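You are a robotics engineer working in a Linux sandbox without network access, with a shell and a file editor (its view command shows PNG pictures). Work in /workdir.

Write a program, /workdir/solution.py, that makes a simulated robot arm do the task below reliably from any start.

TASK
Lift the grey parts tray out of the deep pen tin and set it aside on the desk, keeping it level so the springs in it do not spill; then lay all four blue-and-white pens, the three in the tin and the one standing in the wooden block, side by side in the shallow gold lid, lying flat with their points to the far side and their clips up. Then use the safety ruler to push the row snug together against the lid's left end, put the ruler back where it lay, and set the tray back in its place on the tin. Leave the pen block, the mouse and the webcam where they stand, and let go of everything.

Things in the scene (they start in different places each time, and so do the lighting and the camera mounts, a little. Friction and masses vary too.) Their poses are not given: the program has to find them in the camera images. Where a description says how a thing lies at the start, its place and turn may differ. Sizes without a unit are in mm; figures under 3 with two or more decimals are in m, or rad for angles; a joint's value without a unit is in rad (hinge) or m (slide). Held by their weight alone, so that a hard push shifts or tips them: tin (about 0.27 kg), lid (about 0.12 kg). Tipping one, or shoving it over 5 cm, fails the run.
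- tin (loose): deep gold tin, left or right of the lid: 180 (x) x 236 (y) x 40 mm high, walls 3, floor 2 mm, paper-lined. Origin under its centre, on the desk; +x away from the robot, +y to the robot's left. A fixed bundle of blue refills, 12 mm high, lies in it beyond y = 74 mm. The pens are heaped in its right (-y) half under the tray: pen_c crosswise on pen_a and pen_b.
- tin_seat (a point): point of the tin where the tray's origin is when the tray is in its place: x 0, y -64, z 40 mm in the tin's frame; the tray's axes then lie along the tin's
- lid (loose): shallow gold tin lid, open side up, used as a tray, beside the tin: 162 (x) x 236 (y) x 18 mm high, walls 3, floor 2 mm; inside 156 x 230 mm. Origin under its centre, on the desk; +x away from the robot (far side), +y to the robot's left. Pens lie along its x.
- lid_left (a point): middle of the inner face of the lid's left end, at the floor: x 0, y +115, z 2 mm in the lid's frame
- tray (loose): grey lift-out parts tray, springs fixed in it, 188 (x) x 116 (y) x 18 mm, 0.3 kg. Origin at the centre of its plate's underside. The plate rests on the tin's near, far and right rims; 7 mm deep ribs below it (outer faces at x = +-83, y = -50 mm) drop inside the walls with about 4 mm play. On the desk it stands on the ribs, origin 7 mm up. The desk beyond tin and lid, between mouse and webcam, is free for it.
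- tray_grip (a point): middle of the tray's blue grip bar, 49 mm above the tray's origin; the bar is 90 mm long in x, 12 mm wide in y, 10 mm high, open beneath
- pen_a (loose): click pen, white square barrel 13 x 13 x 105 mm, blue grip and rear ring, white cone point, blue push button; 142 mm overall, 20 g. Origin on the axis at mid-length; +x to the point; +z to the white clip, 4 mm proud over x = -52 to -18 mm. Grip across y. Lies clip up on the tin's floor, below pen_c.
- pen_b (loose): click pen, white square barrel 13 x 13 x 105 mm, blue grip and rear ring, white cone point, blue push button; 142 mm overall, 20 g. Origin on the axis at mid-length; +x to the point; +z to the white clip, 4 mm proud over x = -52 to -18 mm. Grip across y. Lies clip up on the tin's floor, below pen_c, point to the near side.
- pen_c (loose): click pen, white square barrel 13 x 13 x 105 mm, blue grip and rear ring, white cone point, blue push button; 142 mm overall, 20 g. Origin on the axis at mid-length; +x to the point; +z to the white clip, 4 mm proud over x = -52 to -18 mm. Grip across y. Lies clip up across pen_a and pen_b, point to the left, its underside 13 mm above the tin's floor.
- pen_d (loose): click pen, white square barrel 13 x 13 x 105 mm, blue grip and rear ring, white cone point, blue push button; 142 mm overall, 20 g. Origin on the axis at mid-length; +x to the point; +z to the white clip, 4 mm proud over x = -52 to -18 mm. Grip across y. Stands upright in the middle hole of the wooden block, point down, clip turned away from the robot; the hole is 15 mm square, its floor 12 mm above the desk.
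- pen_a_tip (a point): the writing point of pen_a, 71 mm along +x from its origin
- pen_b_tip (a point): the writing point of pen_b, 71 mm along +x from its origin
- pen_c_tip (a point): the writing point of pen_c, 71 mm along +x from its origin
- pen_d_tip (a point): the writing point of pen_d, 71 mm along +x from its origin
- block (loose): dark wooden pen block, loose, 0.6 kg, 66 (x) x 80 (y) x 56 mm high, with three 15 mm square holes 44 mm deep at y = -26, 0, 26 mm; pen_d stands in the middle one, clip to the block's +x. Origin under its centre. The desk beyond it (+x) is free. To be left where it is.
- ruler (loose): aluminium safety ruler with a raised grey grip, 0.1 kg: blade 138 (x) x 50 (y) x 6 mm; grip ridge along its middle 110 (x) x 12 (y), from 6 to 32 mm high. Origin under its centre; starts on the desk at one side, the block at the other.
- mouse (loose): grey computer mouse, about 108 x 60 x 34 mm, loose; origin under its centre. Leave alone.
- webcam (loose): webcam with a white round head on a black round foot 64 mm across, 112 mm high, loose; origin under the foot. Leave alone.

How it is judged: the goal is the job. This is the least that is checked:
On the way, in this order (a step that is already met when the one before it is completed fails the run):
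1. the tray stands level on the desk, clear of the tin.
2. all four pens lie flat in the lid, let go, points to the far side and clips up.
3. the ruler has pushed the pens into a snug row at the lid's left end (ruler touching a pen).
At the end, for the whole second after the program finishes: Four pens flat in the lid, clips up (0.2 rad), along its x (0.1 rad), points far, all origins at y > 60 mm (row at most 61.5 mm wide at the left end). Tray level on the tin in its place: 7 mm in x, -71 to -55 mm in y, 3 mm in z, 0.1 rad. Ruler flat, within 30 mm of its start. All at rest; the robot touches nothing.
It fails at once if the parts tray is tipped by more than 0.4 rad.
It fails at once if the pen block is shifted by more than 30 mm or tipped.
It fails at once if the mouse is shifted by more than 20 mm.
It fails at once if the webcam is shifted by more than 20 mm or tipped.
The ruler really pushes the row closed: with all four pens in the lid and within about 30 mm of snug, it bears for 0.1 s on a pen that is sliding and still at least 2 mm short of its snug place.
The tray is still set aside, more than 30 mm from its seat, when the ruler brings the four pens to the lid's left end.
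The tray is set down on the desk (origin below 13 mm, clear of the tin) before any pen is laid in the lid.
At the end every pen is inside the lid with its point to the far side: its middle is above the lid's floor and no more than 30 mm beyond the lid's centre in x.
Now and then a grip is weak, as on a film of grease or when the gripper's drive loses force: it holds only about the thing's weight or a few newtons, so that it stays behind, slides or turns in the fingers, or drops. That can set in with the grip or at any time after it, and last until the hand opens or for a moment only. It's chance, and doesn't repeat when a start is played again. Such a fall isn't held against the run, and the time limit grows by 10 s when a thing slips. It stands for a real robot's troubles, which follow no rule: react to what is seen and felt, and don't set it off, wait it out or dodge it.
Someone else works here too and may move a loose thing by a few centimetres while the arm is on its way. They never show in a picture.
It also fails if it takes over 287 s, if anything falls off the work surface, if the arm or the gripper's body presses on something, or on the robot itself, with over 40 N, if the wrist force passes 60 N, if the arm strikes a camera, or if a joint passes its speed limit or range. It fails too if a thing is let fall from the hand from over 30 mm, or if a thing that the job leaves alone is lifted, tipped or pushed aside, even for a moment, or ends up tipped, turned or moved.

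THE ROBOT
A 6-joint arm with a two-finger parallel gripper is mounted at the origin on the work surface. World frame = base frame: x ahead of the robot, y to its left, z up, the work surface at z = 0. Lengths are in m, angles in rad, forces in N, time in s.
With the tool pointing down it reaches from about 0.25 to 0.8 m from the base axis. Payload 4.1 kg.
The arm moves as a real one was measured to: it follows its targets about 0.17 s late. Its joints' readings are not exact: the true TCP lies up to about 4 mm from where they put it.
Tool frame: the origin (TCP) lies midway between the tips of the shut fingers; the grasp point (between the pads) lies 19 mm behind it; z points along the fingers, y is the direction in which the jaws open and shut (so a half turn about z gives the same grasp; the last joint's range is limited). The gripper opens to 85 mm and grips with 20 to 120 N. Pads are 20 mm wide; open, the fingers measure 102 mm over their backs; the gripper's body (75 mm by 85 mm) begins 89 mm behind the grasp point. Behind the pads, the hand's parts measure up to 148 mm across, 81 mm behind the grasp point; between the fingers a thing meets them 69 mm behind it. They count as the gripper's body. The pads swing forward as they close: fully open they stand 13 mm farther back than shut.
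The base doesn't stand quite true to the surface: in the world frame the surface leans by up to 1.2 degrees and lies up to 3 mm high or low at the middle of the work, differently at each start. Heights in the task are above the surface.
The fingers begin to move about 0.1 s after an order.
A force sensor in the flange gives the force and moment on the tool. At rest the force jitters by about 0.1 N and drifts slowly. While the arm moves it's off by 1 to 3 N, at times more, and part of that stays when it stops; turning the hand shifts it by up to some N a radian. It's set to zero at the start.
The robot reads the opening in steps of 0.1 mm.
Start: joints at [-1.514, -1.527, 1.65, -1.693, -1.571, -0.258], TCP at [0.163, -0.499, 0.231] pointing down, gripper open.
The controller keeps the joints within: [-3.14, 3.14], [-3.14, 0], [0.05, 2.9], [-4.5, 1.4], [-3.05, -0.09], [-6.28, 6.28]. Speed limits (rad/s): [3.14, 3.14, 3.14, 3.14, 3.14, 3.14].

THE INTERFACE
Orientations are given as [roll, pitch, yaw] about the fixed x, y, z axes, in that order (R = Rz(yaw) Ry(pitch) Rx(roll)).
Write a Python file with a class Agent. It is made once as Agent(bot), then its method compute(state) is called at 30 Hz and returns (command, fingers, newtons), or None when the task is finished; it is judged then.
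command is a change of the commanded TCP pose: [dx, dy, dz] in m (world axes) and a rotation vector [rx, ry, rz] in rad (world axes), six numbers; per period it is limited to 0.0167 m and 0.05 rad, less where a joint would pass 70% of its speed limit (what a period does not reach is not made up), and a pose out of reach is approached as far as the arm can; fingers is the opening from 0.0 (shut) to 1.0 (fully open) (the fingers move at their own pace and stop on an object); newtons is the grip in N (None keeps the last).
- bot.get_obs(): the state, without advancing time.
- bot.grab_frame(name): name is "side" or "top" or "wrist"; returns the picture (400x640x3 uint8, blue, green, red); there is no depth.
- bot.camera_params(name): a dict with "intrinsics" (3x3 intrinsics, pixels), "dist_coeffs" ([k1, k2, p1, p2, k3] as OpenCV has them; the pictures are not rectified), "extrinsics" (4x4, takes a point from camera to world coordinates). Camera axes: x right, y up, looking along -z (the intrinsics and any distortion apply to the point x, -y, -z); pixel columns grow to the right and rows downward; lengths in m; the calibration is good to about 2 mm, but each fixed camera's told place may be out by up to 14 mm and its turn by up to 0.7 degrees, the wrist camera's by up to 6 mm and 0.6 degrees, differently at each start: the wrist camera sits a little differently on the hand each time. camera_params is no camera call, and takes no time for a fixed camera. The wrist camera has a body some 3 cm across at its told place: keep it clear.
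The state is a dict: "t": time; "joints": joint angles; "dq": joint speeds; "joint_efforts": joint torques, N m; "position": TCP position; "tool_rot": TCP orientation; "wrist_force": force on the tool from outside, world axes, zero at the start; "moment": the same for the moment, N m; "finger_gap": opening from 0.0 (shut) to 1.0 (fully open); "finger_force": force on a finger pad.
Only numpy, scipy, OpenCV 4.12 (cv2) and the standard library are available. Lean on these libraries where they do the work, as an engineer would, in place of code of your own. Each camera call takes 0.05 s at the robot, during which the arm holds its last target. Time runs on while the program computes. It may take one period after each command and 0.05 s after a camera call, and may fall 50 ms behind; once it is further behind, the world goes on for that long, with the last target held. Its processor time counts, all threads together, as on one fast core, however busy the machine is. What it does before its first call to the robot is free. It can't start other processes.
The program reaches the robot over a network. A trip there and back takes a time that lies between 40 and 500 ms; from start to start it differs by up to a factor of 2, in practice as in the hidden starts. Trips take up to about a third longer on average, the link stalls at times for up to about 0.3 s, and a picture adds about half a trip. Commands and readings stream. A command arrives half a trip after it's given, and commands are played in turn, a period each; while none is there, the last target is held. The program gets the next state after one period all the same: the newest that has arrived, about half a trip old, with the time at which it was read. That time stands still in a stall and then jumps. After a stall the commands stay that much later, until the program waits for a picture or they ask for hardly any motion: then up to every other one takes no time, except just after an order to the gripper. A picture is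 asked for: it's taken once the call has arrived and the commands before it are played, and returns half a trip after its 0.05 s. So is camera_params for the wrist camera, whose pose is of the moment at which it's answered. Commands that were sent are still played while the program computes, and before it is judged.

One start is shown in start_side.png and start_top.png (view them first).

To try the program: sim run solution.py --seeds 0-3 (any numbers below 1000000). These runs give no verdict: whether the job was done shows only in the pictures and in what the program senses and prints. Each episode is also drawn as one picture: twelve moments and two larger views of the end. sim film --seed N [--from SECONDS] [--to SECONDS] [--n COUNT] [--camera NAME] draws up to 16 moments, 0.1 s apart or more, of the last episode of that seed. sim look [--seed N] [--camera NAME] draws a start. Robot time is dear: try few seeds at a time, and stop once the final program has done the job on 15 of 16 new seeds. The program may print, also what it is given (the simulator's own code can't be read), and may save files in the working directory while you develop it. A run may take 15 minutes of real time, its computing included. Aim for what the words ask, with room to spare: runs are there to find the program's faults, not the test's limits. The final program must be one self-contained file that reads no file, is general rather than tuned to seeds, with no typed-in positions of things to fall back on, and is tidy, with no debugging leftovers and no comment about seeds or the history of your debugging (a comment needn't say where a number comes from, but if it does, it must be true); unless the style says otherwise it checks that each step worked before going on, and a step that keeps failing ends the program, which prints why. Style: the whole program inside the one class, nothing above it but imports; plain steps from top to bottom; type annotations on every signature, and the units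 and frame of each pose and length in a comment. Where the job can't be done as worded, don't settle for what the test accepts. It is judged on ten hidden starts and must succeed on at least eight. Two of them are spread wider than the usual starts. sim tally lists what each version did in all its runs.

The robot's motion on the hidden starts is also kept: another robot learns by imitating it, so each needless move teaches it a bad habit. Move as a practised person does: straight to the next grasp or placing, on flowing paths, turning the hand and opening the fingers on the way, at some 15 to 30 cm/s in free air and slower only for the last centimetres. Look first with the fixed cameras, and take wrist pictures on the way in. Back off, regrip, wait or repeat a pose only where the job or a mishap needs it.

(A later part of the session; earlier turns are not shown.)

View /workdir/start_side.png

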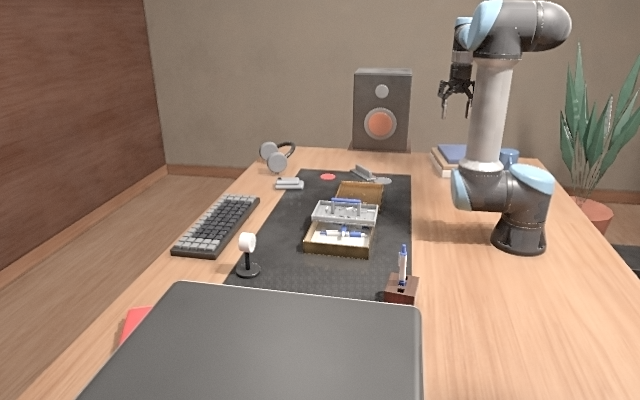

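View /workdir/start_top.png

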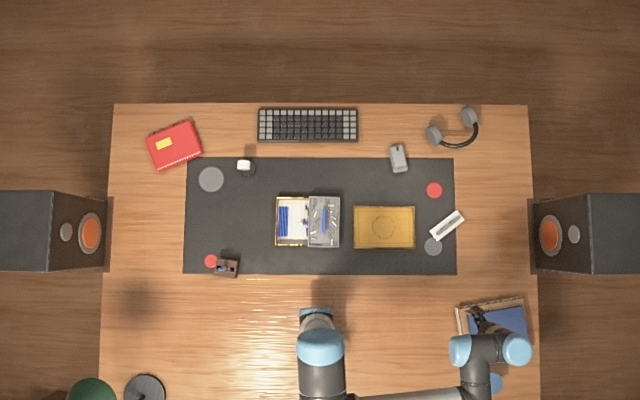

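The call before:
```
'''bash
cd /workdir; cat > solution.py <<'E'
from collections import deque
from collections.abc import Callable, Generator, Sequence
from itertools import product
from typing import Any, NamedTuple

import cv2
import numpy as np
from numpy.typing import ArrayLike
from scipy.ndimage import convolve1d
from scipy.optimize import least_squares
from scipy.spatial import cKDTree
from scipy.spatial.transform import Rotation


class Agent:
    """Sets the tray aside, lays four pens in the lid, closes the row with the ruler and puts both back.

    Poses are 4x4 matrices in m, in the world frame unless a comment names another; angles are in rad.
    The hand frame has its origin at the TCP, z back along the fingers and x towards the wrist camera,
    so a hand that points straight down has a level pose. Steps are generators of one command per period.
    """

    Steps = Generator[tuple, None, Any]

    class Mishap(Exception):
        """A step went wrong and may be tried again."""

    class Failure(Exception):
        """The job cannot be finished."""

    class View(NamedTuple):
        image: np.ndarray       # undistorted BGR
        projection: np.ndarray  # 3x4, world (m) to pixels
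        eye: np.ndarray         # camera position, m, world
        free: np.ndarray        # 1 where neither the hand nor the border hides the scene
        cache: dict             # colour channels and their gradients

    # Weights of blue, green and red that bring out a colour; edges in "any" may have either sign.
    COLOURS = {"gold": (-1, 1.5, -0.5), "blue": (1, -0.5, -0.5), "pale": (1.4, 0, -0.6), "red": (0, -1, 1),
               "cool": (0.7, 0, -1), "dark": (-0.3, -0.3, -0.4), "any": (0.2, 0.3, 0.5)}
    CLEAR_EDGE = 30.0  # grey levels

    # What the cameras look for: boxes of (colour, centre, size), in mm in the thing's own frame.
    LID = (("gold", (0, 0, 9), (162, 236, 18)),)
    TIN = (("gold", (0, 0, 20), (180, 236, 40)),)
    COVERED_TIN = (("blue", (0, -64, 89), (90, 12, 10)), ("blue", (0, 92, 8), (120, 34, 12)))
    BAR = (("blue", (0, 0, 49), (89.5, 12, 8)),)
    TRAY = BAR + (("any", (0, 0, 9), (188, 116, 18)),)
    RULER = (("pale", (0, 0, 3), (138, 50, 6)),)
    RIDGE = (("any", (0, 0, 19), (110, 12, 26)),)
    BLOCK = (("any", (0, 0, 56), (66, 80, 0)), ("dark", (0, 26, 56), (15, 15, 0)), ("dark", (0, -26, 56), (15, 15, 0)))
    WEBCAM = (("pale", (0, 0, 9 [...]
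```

```text
0 [0.52, 0.82, 0.63, 0.97, 1.0] [-0.17 -0.12] [0.7 0.  0. ] [0.45 0.46] 0.21 0.09 0.0
1 [0.35, 0.88, 0.69, 0.9, 1.0] [-0.21 -0.03] [0.77 0.   0.  ] [0.51 0.44] 0.19 0.08 0.0
2 [0.49, 0.79, 0.76, 0.9, 1.0] [-0.21  0.03] [1.19 0.85 0.15] [0.59 0.43] 0.15 0.1 0.01
3 [0.36, 0.77, 0.53, 0.43, 1.0] [-0.22  0.22] [0.7 0.  0. ] [0.21 0.04] 0.15 0.11 0.0
4 [0.39, 0.83, 0.78, 0.99, 1.0] [-0.21  0.05] [0.7 0.  0. ] [0.55 0.32] 0.14 0.08 0.0
5 [0.39, 0.79, 0.75, 0.95, 1.0] [-0.21  0.05] [0.98 0.   0.  ] [0.55 0.32] 0.13 0.1 0.0
6 [0.33, 0.75, 0.84, 0.95, 1.0] [-0.22  0.01] [0.91 0.   0.  ] [0.45 0.47] 0.2 0.1 0.0
7 [0.47, 0.89, 0.65, 0.89, 0.99] [-0.21  0.03] [0.7 0.  0. ] [0.5  0.38] 0.17 0.1 0.0
8 [0.42, 0.78, 0.31, 0.87, 1.0] [0.22 0.08] [0.7 0.  0. ] [0.2  0.06] 0.15 0.09 0.0
9 [0.41, 0.73, 0.68, 0.9, 1.0] [-0.22 -0.01] [0.7 0.  0. ] [ 0.42 -0.29] 0.15 0.1 0.0
10 [0.48, 0.79, 0.59, 0.94, 1.0] [-0.22  0.01] [0.7 0.  0. ] [0.47 0.44] 0.15 0.09 0.0
11 [0.36, 0.85, 0.8, 0.88, 1.0] [-0.21  0.03] [0.7 0.  0. ] [0.41 0.38] 0.13 0.07 0.0
12 [0.38, 0.79, 0.73, 0.96, 1.0] [-0.21  0.03] [0.7 0.  0. ] [ 0.34 -0.37] 0.13 0.08 0.0
13 [0.35, 0.71, 0.5, 0.84, 0.98] [-0.22  0.  ] [0.84 0.   0.  ] [ 0.42 -0.5 ] 0.15 0.09 0.0
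14 [0.57, 0.82, 0.59, 0.87, 1.0] [-0.22 -0.01] [1.05 0.85 0.  ] [0.58 0.45] 0.15 0.09 0.0
15 [0.44, 0.77, 0.63, 0.9, 1.0] [-0.23  0.12] [0.7 0.  0. ] [ 0.36 -0.39] 0.2 0.07 0.0
16 [0.52, 0.85, 0.63, 0.75, 1.0] [-0.22  0.  ] [0.7 0.  0. ] [ 0.43 -0.49] 0.16 0.1 0.0
17 [0.45, 0.76, 0.68, 0.98, 1.0] [-0.21  0.05] [0.7 0.  0. ] [ 0.35 -0.41] 0.21 0.08 0.0
18 [0.37, 0.94, 0.7, 0.94, 1.0] [-0.21  0.03] [0.7 0.  0. ] [0.45 0.39] 0.22 0.07 0.0
19 [0.4, 0.72, 0.33, 0.54, 1.0] [-0.22  0.01] [1.12 0.85 0.  ] [ 0.2  -0.68] 0.15 0.08 0.0
20 [0.31, 0.82, 0.77, 0.92, 1.0] [-0.22  0.2 ] [0.91 0.   0.  ] [ 0.22 -0.62] 0.2 0.1 0.0
21 [0.45, 0.74, 0.62, 0.98, 1.0] [-0.21  0.03] [0.7 0.  0. ] [ 0.38 -0.41] 0.15 0.09 0.0
22 [0.45, 0.86, 0.71, 0.99, 0.96] [-0.22  0.  ] [0.7 0.  0. ] [ 0.39 -0.46] 0.15 0.08 0.0
23 [0.41, 0.86, 0.8, 0.89, 0.91] [-0.21  0.03] [0.98 0.85 0.  ] [ 0.47 -0.44] 0.16 0.09 0.0
24 [0.32, 0.71, 0.74, 0.77, 1.0] [-0.22  0.  ] [0.7 0.  0. ] [0.51 0.29] 0.17 0.1 0.0
25 [0.5, 0.75, 0.62, 0.55, 1.0] [-0.21  0.02] [0.7 0.  0. ] [ 0.2  -0.57] 0.16 0.08 0.0
26 [0.35, 0.73, 0.64, 0.9, 1.0] [-0.22  0.  ] [0.7 0.  0. ] [ 0.52 -0.4 ] 0.16 0.08 0.0
27 [0.44, 0.85, 0.66, 0.92, 0.99] [-0.22 -0.01] [0.7 0.  0. ] [ 0.42 -0.46] 0.15 0.09 0.0
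28 [0.44, 0.85, 0.81, 0.93, 1.0] [-0.21  0.03] [0.7 0.  0. ] [0.39 0.34] 0.15 0.08 0.0
29 [0.47, 0.86, 0.36, 0.53, 1.0] [ 0.04 -0.15] [ 1.05 -0.85  0.  ] [ 0.2  -0.65] 0.15 0.1 0.0
30 [0.43, 0.76, 0.64, 0.97, 1.0] [-0.22  0.08] [0.7 0.  0. ] [0.36 0.36] 0.16 0.09 0.0
31 [0.36, 0.86, 0.36, 0.53, 0.91] [-0.22  0.08] [0.7 0.  0. ] [0.2  0.01] 0.18 0.11 0.0
32 [0.33, 0.78, 0.65, 0.9, 0.99] [-0.22  0.01] [0.7 0.  0. ] [ 0.36 -0.39] 0.16 0.11 0.0
33 [0.45, 0.8, 0.7, 0.99, 1.0] [-0.22  0.01] [0.7 0.  0. ] [0.46 0.45] 0.21 0.12 0.0
34 [0.31, 0.81, 0.5, 0.94, 0.94] [-0.22  0.  ] [0.7 0.  0. ] [0.52 0.38] 0.17 0.1 0.0
35 [0.35, 0.82, 0.59, 0.91, 1.0] [-0.22 -0.  ] [0.7 0.  0. ] [0.39 0.48] 0.17 0.1 0.0
36 [0.37, 0.86, 0.87, 0.9, 1.0] [-0.22  0.01] [0.77 0.85 0.  ] [ 0.41 -0.43] 0.17 0.1 0.0
37 [0.29, 0.85, 0.79, 0.93, 1.0] [-0.22 -0.01] [0.77 0.   0.  ] [ 0.52 -0.37] 0.16 0.09 0.0
38 [0.38, 0.8, 0.6, 0.9, 1.0] [-0.22  0.  ] [0.7 0.  0. ] [0.46 0.36] 0.14 0.08 0.0
39 [0.45, 0.77, 0.41, 0.45, 0.71] [-0.21  0.13] [0.7 0.  0. ] [0.21 0.03] 0.17 0.1 0.0
40 [0.4, 0.72, 0.63, 0.83, 1.0] [-0.21  0.03] [1.05 0.85 0.  ] [ 0.49 -0.48] 0.16 0.11 0.0
41 [0.27, 0.84, 0.5, 0.9, 0.95] [-0.22 -0.01] [0.7 0.  0. ] [0.35 0.41] 0.17 0.09 0.0
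42 [0.36, 0.84, 0.78, 0.93, 1.0] [-0.22  0.  ] [0.7 0.  0. ] [ 0.48 -0.33] 0.17 0.1 0.0
43 [0.42, 0.86, 0.81, 0.93, 1.0] [-0.22  0.  ] [0.77 0.   0.  ] [0.51 0.44] 0.18 0.1 0.0
44 [0.45, 0.81, 0.38, 0.52, 1.0] [ 0.02 -0.14] [ 1.12 -0.85  0.  ] [ 0.21 -0.65] 0.19 0.11 0.01
45 [0.38, 0.8, 0.61, 0.93, 1.0] [-0.22  0.01] [0.84 0.   0.  ] [ 0.38 -0.48] 0.23 0.08 0.0
46 [0.42, 0.87, 0.89, 0.96, 1.0] [-0.22  0.  ] [0.7 0.  0. ] [0.4  0.33] 0.19 0.09 0.0
47 [0.51, 0.86, 0.83, 0.99, 1.0] [-0.01 -0.14] [ 1.26 -0.85  0.15] [ 0.58 -0.45] 0.16 0.1 0.01
48 [0.43, 0.79, 0.75, 0.9, 1.0] [-0.22  0.  ] [0.91 0.   0.  ] [ 0.47 -0.43] 0.16 0.09 0.0
49 [0.42, 0.75, 0.56, 0.95, 0.97] [-0.22  0.02] [0.77 0.   0.  ] [ 0.42 -0.5 ] 0.25 0.08 0.0
50 [0.33, 0.88, 0.83, 0.96, 1.0] [-0.22  0.01] [0.7 0.  0. ] [ 0.41 -0.27] 0.17 0.09 0.0
51 [0.5, 0.82, 0.56, 0.96, 1.0] [-0.22  0.01] [0.7 0.  0. ] [ 0.32 -0.31] 0.24 0.11 0.0
52 [0.42, 0.82, 0.73, 0.85, 1.0] [-0.21  0.03] [0.7 0.  0. ] [ 0.38 -0.43] 0.17 0.09 0.0
53 [0.51, 0.78, 0.57, 0.9, 1.0] [-0.22 -0.01] [0.7 0.  0. ] [ 0.2  -0.51] 0.17 0.09 0.0
54 [0.33, 0.81, 0.79, 0.89, 1.0] [-0.22  0.  ] [0.7 0.  0. ] [0.37 0.35] 0.21 0.09 0.0
55 [0.46, 0.85, 0.79, 0.99, 1.0] [-0.22  0.01] [0.7 0.  0. ] [0.45 0.38] 0.17 0.09 0.0
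56 [0.46, 0.84, 0.55, 0.91, 1.0] [-0.22 -0.01] [0.7 0.  0. ] [ 0.57 -0.35] 0.16 0.08 0.0
57 [0.4, 0.81, 0.94, 0.98, 1.0] [-0.22  0.01] [0.7 0.  0. ] [0.38 0.26] 0.16 0.09 0.0
58 [0.36, 0.75, 0.62, 0.89, 1.0] [-0.21  0.02] [0.91 0.   0.  ] [0.55 0.38] 0.15 0.1 0.0
59 [0.4, 0.86, 0.66, 0.92, 1.0] [-0.22  0.01] [0.7 0.  0. ] [ 0.35 -0.33] 0.17 0.09 0.0
60 [0.51, 0.75, 0.75, 0.95, 1.0] [ 0.18 -0.13] [0.7 0.  0. ] [ 0.49 -0.39] 0.16 0.09 0.0
61 [0.34, 0.86, 0.91, 0.78, 0.98] [-0.22  0.  ] [0.7 0.  0. ] [ 0.53 -0.25] 0.17 0.09 0.0
62 [0.41, 0.88, 0.66, 0.89, 1.0] [-0.22  0.01] [0.98 0.   0.  ] [ 0.54 -0.37] 0.15 0.08 0.0
63 [0.34, 0.79, 0.6, 0.96, 0.99] [-0.22  0.02] [0.7 0.  0. ] [ 0.41 -0.38] 0.15 0.1 0.0
64 [0.35, 0.85, 0.93, 0.94, 1.0] [-0.22  0.01] [1.12 0.85 0.  ] [0.51 0.48] 0.15 0.11 0.0
65 [0.34, 0.84, 0.46, 1.0, 1.0] [-0.21  0.03] [0.56 0.   0.  ] [0.37 0.38] 0.25 0.1 0.0
66 [0.49, 0.86, 0.71, 0.97, 1.0] [-0.22  0.  ] [0.7 0.  0. ] [ 0.38 -0.36] 0.2 0.09 0.0
67 [0.37, 0.84, 0.84, 0.96, 1.0] [-0.22  0.01] [1.12 0.85 0.  ] [0.55 0.43] 0.14 0.09 0.0
68 [0.36, 0.84, 0.54, 0.5, 1.0] [-0.22  0.  ] [1.12 0.85 0.  ] [ 0.2 -0.7] 0.16 0.09 0.0
69 [0.34, 0.73, 0.44, 0.72, 0.99] [-0.22  0.  ] [0.7 0.  0. ] [ 0.2  -0.02] 0.16 0.09 0.0
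70 [0.42, 0.76, 0.67, 0.9, 1.0] [-0.22 -0.01] [0.7 0.  0. ] [ 0.47 -0.36] 0.15 0.09 0.0
71 FAIL the top camera does not show the tin [0.35, None]
72 [0.31, 0.8, 0.72, 0.99, 0.99] [-0.21  0.03] [0.7 0.  0. ] [ 0.43 -0.33] 0.15 0.11 0.0
73 [0.44, 0.77, 0.75, 0.89, 1.0] [-0.23  0.2 ] [0.7 0.  0. ] [0.52 0.3 ] 0.15 0.12 0.0
74 [0.41, 0.83, 0.74, 0.96, 0.98] [-0.26  0.  ] [0.7 0.  0. ] [ 0.35 -0.38] 0.16 0.1 0.0
75 [0.43, 0.82, 0.81, 0.94, 1.0] [-0.2   0.01] [1.12 0.85 0.  ] [ 0.5  -0.48] 0.19 0.09 0.0
76 [0.42, 0.84, 0.73, 0.51, 0.91] [-0.02 -0.14] [ 1.12 -0.85  0.  ] [ 0.21 -0.68] 0.14 0.09 0.0
77 [0.37, 0.76, 0.79, 0.85, 0.99] [-0.22  0.01] [0.7 0.  0. ] [0.48 0.45] 0.14 0.09 0.0
78 [0.32, 0.85, 0.77, 0.81, 1.0] [-0.22 -0.  ] [0.7 0.  0. ] [0.36 0.36] 0.15 0.1 0.0
79 [0.3, 0.79, 0.54, 0.89, 1.0] [-0.21  0.03] [0.84 0.   0.  ] [0.54 0.4 ] 0.19 0.09 0.0
80 [0.43, 0.81, 0.82, 0.84, 1.0] [-0.22  0.01] [1.19 0.85 0.15] [0.6  0.36] 0.15 0.09 0.01
81 [0.36, 0.71, 0.71, 0.59, 1.0] [-0.22 -0.  ] [0.7 0.  0. ] [ 0.21 -0.54] 0.15 0.09 0.0
82 [0.42, 0.85, 0.55, 0.79, 1.0] [-0.22 -0.01] [0.7 0.  0. ] [ 0.21 -0.02] 0.15 0.09 0.0
83 [0.34, 0.81, 0.67, 0.93, 1.0] [-0.14 -0.14] [1.05 0.85 0.  ] [0.57 0.4 ] 0.16 0.09 0.0
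84 [0.41, 0.8, 0.72, 0.95, 1.0] [-0.22  0.08] [0.7 0.  0. ] [0.46 0.28] 0.16 0.07 0.0
85 [0.41, 0.78, 0.37, 0.92, 1.0] [-0.22  0.02] [0.91 0.85 0.  ] [ 0.2  -0.62] 0.2 0.09 0.0
86 FAIL the top camera does not show the block [0.43, 0.67, None]
87 [0.4, 0.82, 0.75, 0.94, 1.0] [-0.23  0.16] [0.7 0.  0. ] [0.46 0.34] 0.15 0.11 0.0
88 [0.41, 0.85, 0.64, 0.65, 0.99] [-0.22  0.16] [0.7 0.  0. ] [0.41 0.4 ] 0.14 0.08 0.0
89 [0.36, 0.77, 0.84, 0.92, 1.0] [-0.21  0.03] [0.77 0.   0.  ] [0.43 0.42] 0.19 0.1 0.0
90 [0.37, 0.73, 0.6, 0.73, 1.0] [-0.22  0.  ] [0.7 0.  0. ] [ 0.21 -0.67] 0.14 0.08 0.0
91 [0.35, 0.86, 0.83, 1.0, 1.0] [-0.21  0.1 ] [1.12 0.   0.15] [0.56 0.4 ] 0.14 0.08 0.01
92 [0.39, 0.8, 0.66, 1.0, 1.0] [-0.22  0.01] [0.7 0.  0. ] [ 0.36 -0.37] 0.13 0.1 0.0
93 [0.4, 0.77, 0.45, 0.59, 1.0] [-0.21  0.06] [0.7 0.  0. ] [0.2  0.03] 0.13 0.1 0.0
94 [0.4, 0.83, 0.79, 0.89, 1.0] [-0.21  0.03] [0.7 0.  0. ] [0.51 0.45] 0.14 0.09 0.0
95 [0.35, 0.84, 0.46, 1.0, 1.0] [-0.22  0.01] [1.05 0.85 0.  ] [0.57 0.42] 0.14 0.1 0.0
96 [0.49, 0.68, 0.66, 0.83, 1.0] [-0.22  0.01] [1.05 0.   0.15] [ 0.49 -0.49] 0.18 0.09 0.01
97 [0.38, 0.82, 0.79, 0.87, 1.0] [-0.22 -0.01] [ 1.12 -0.85  0.  ] [0.59 0.4 ] 0.15 0.1 0.01
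98 [0.5, 0.67, 0.42, 0.44, 1.0] [-0.21  0.05] [0.7 0.  0. ] [0.21 0.03] 0.13 0.09 0.0
99 [0.37, 0.76, 0.58, 0.96, 1.0] [-0.21 -0.03] [0.7 0.  0. ] [ 0.34 -0.41] 0.17 0.08 0.0
100 [0.54, 0.77, 0.75, 0.92, 1.0] [-0.21  0.03] [0.7 0.  0. ] [0.47 0.36] 0.13 0.09 0.0
101 [0.52, 0.89, 0.87, 0.84, 1.0] [-0.22  0.18] [1.19 0.   0.3 ] [ 0.54 -0.49] 0.21 0.12 0.01
102 [0.44, 0.74, 0.43, 0.91, 0.92] [-0.21  0.02] [0.7 0.  0. ] [ 0.2  -0.59] 0.21 0.08 0.0
103 [0.36, 0.85, 0.64, 0.93, 1.0] [-0.22 -0.  ] [0.7 0.  0. ] [ 0.22 -0.6 ] 0.19 0.09 0.0
104 [0.4, 0.84, 0.74, 0.91, 1.0] [-0.06 -0.14] [0.7 0.  0. ] [0.43 0.46] 0.19 0.08 0.0
105 [0.49, 0.87, 0.74, 0.84, 1.0] [-0.22  0.01] [0.77 0.   0.  ] [0.53 0.31] 0.14 0.07 0.0
106 [0.4, 0.79, 0.81, 1.0, 1.0] [-0.22  0.  ] [0.7 0.  0. ] [0.49 0.32] 0.14 0.1 0.0
107 [0.42, 0.81, 0.86, 0.98, 1.0] [-0.22  0.  ] [0.98 0.85 0.  ] [ 0.56 -0.34] 0.14 0.1 0.0
108 [0.47, 0.91, 0.8, 0.96, 1.0] [-0.21  0.03] [0.84 0.85 0.  ] [0.44 0.44] 0.15 0.08 0.0
109 [0.42, 0.86, 0.64, 0.97, 1.0] [-0.22  0.01] [0.98 0.   0.  ] [ 0.2  -0.66] 0.2 0.11 0.0
110 [0.43, 0.84, 0.77, 0.93, 1.0] [-0.22  0.  ] [0.91 0.   0.  ] [0.48 0.45] 0.2 0.08 0.0
111 [0.36, 0.83, 0.76, 0.99, 1.0] [-0.22  0.06] [0.7 0.  0. ] [0.44 0.4 ] 0.14 0.09 0.0
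112 [0.39, 0.86, 0.44, 0.88, 1.0] [-0.21  0.03] [0.7 0.  0. ] [0.21 0.04] 0.15 0.09 0.0
113 [0.34, 0.78, 0.57, 0.83, 1.0] [-0.22  0.06] [1.12 0.85 0.  ] [ 0.2  -0.68] 0.18 0.09 0.0
114 [0.35, 0.86, 0.94, 0.86, 1.0] [-0.22  0.  ] [0.7 0.  0. ] [0.41 0.31] 0.14 0.08 0.0
115 [0.38, 0.89, 0.62, 0.95, 1.0] [-0.22  0.02] [0.7 0.  0. ] [0.4  0.43] 0.16 0.09 0.0
116 [0.37, 0.84, 0.44, 0.66, 1.0] [-0.22 -0.01] [0.7 0.  0. ] [ 0.2  -0.54] 0.15 0.08 0.0
117 [0.39, 0.89, 0.64, 0.85, 1.0] [-0.22  0.01] [0.42 0.   0.  ] [0.5  0.36] 0.13 0.08 0.0
118 [0.36, 0.85, 0.83, 0.89, 1.0] [-0.22  0.  ] [1.26 0.   0.3 ] [ 0.57 -0.49] 0.18 0.09 0.01
119 [0.41, 0.89, 0.82, 0.96, 1.0] [-0.21  0.07] [1.05 0.   0.15] [0.49 0.46] 0.15 0.09 0.01
aslant 0.1864406779661017
```

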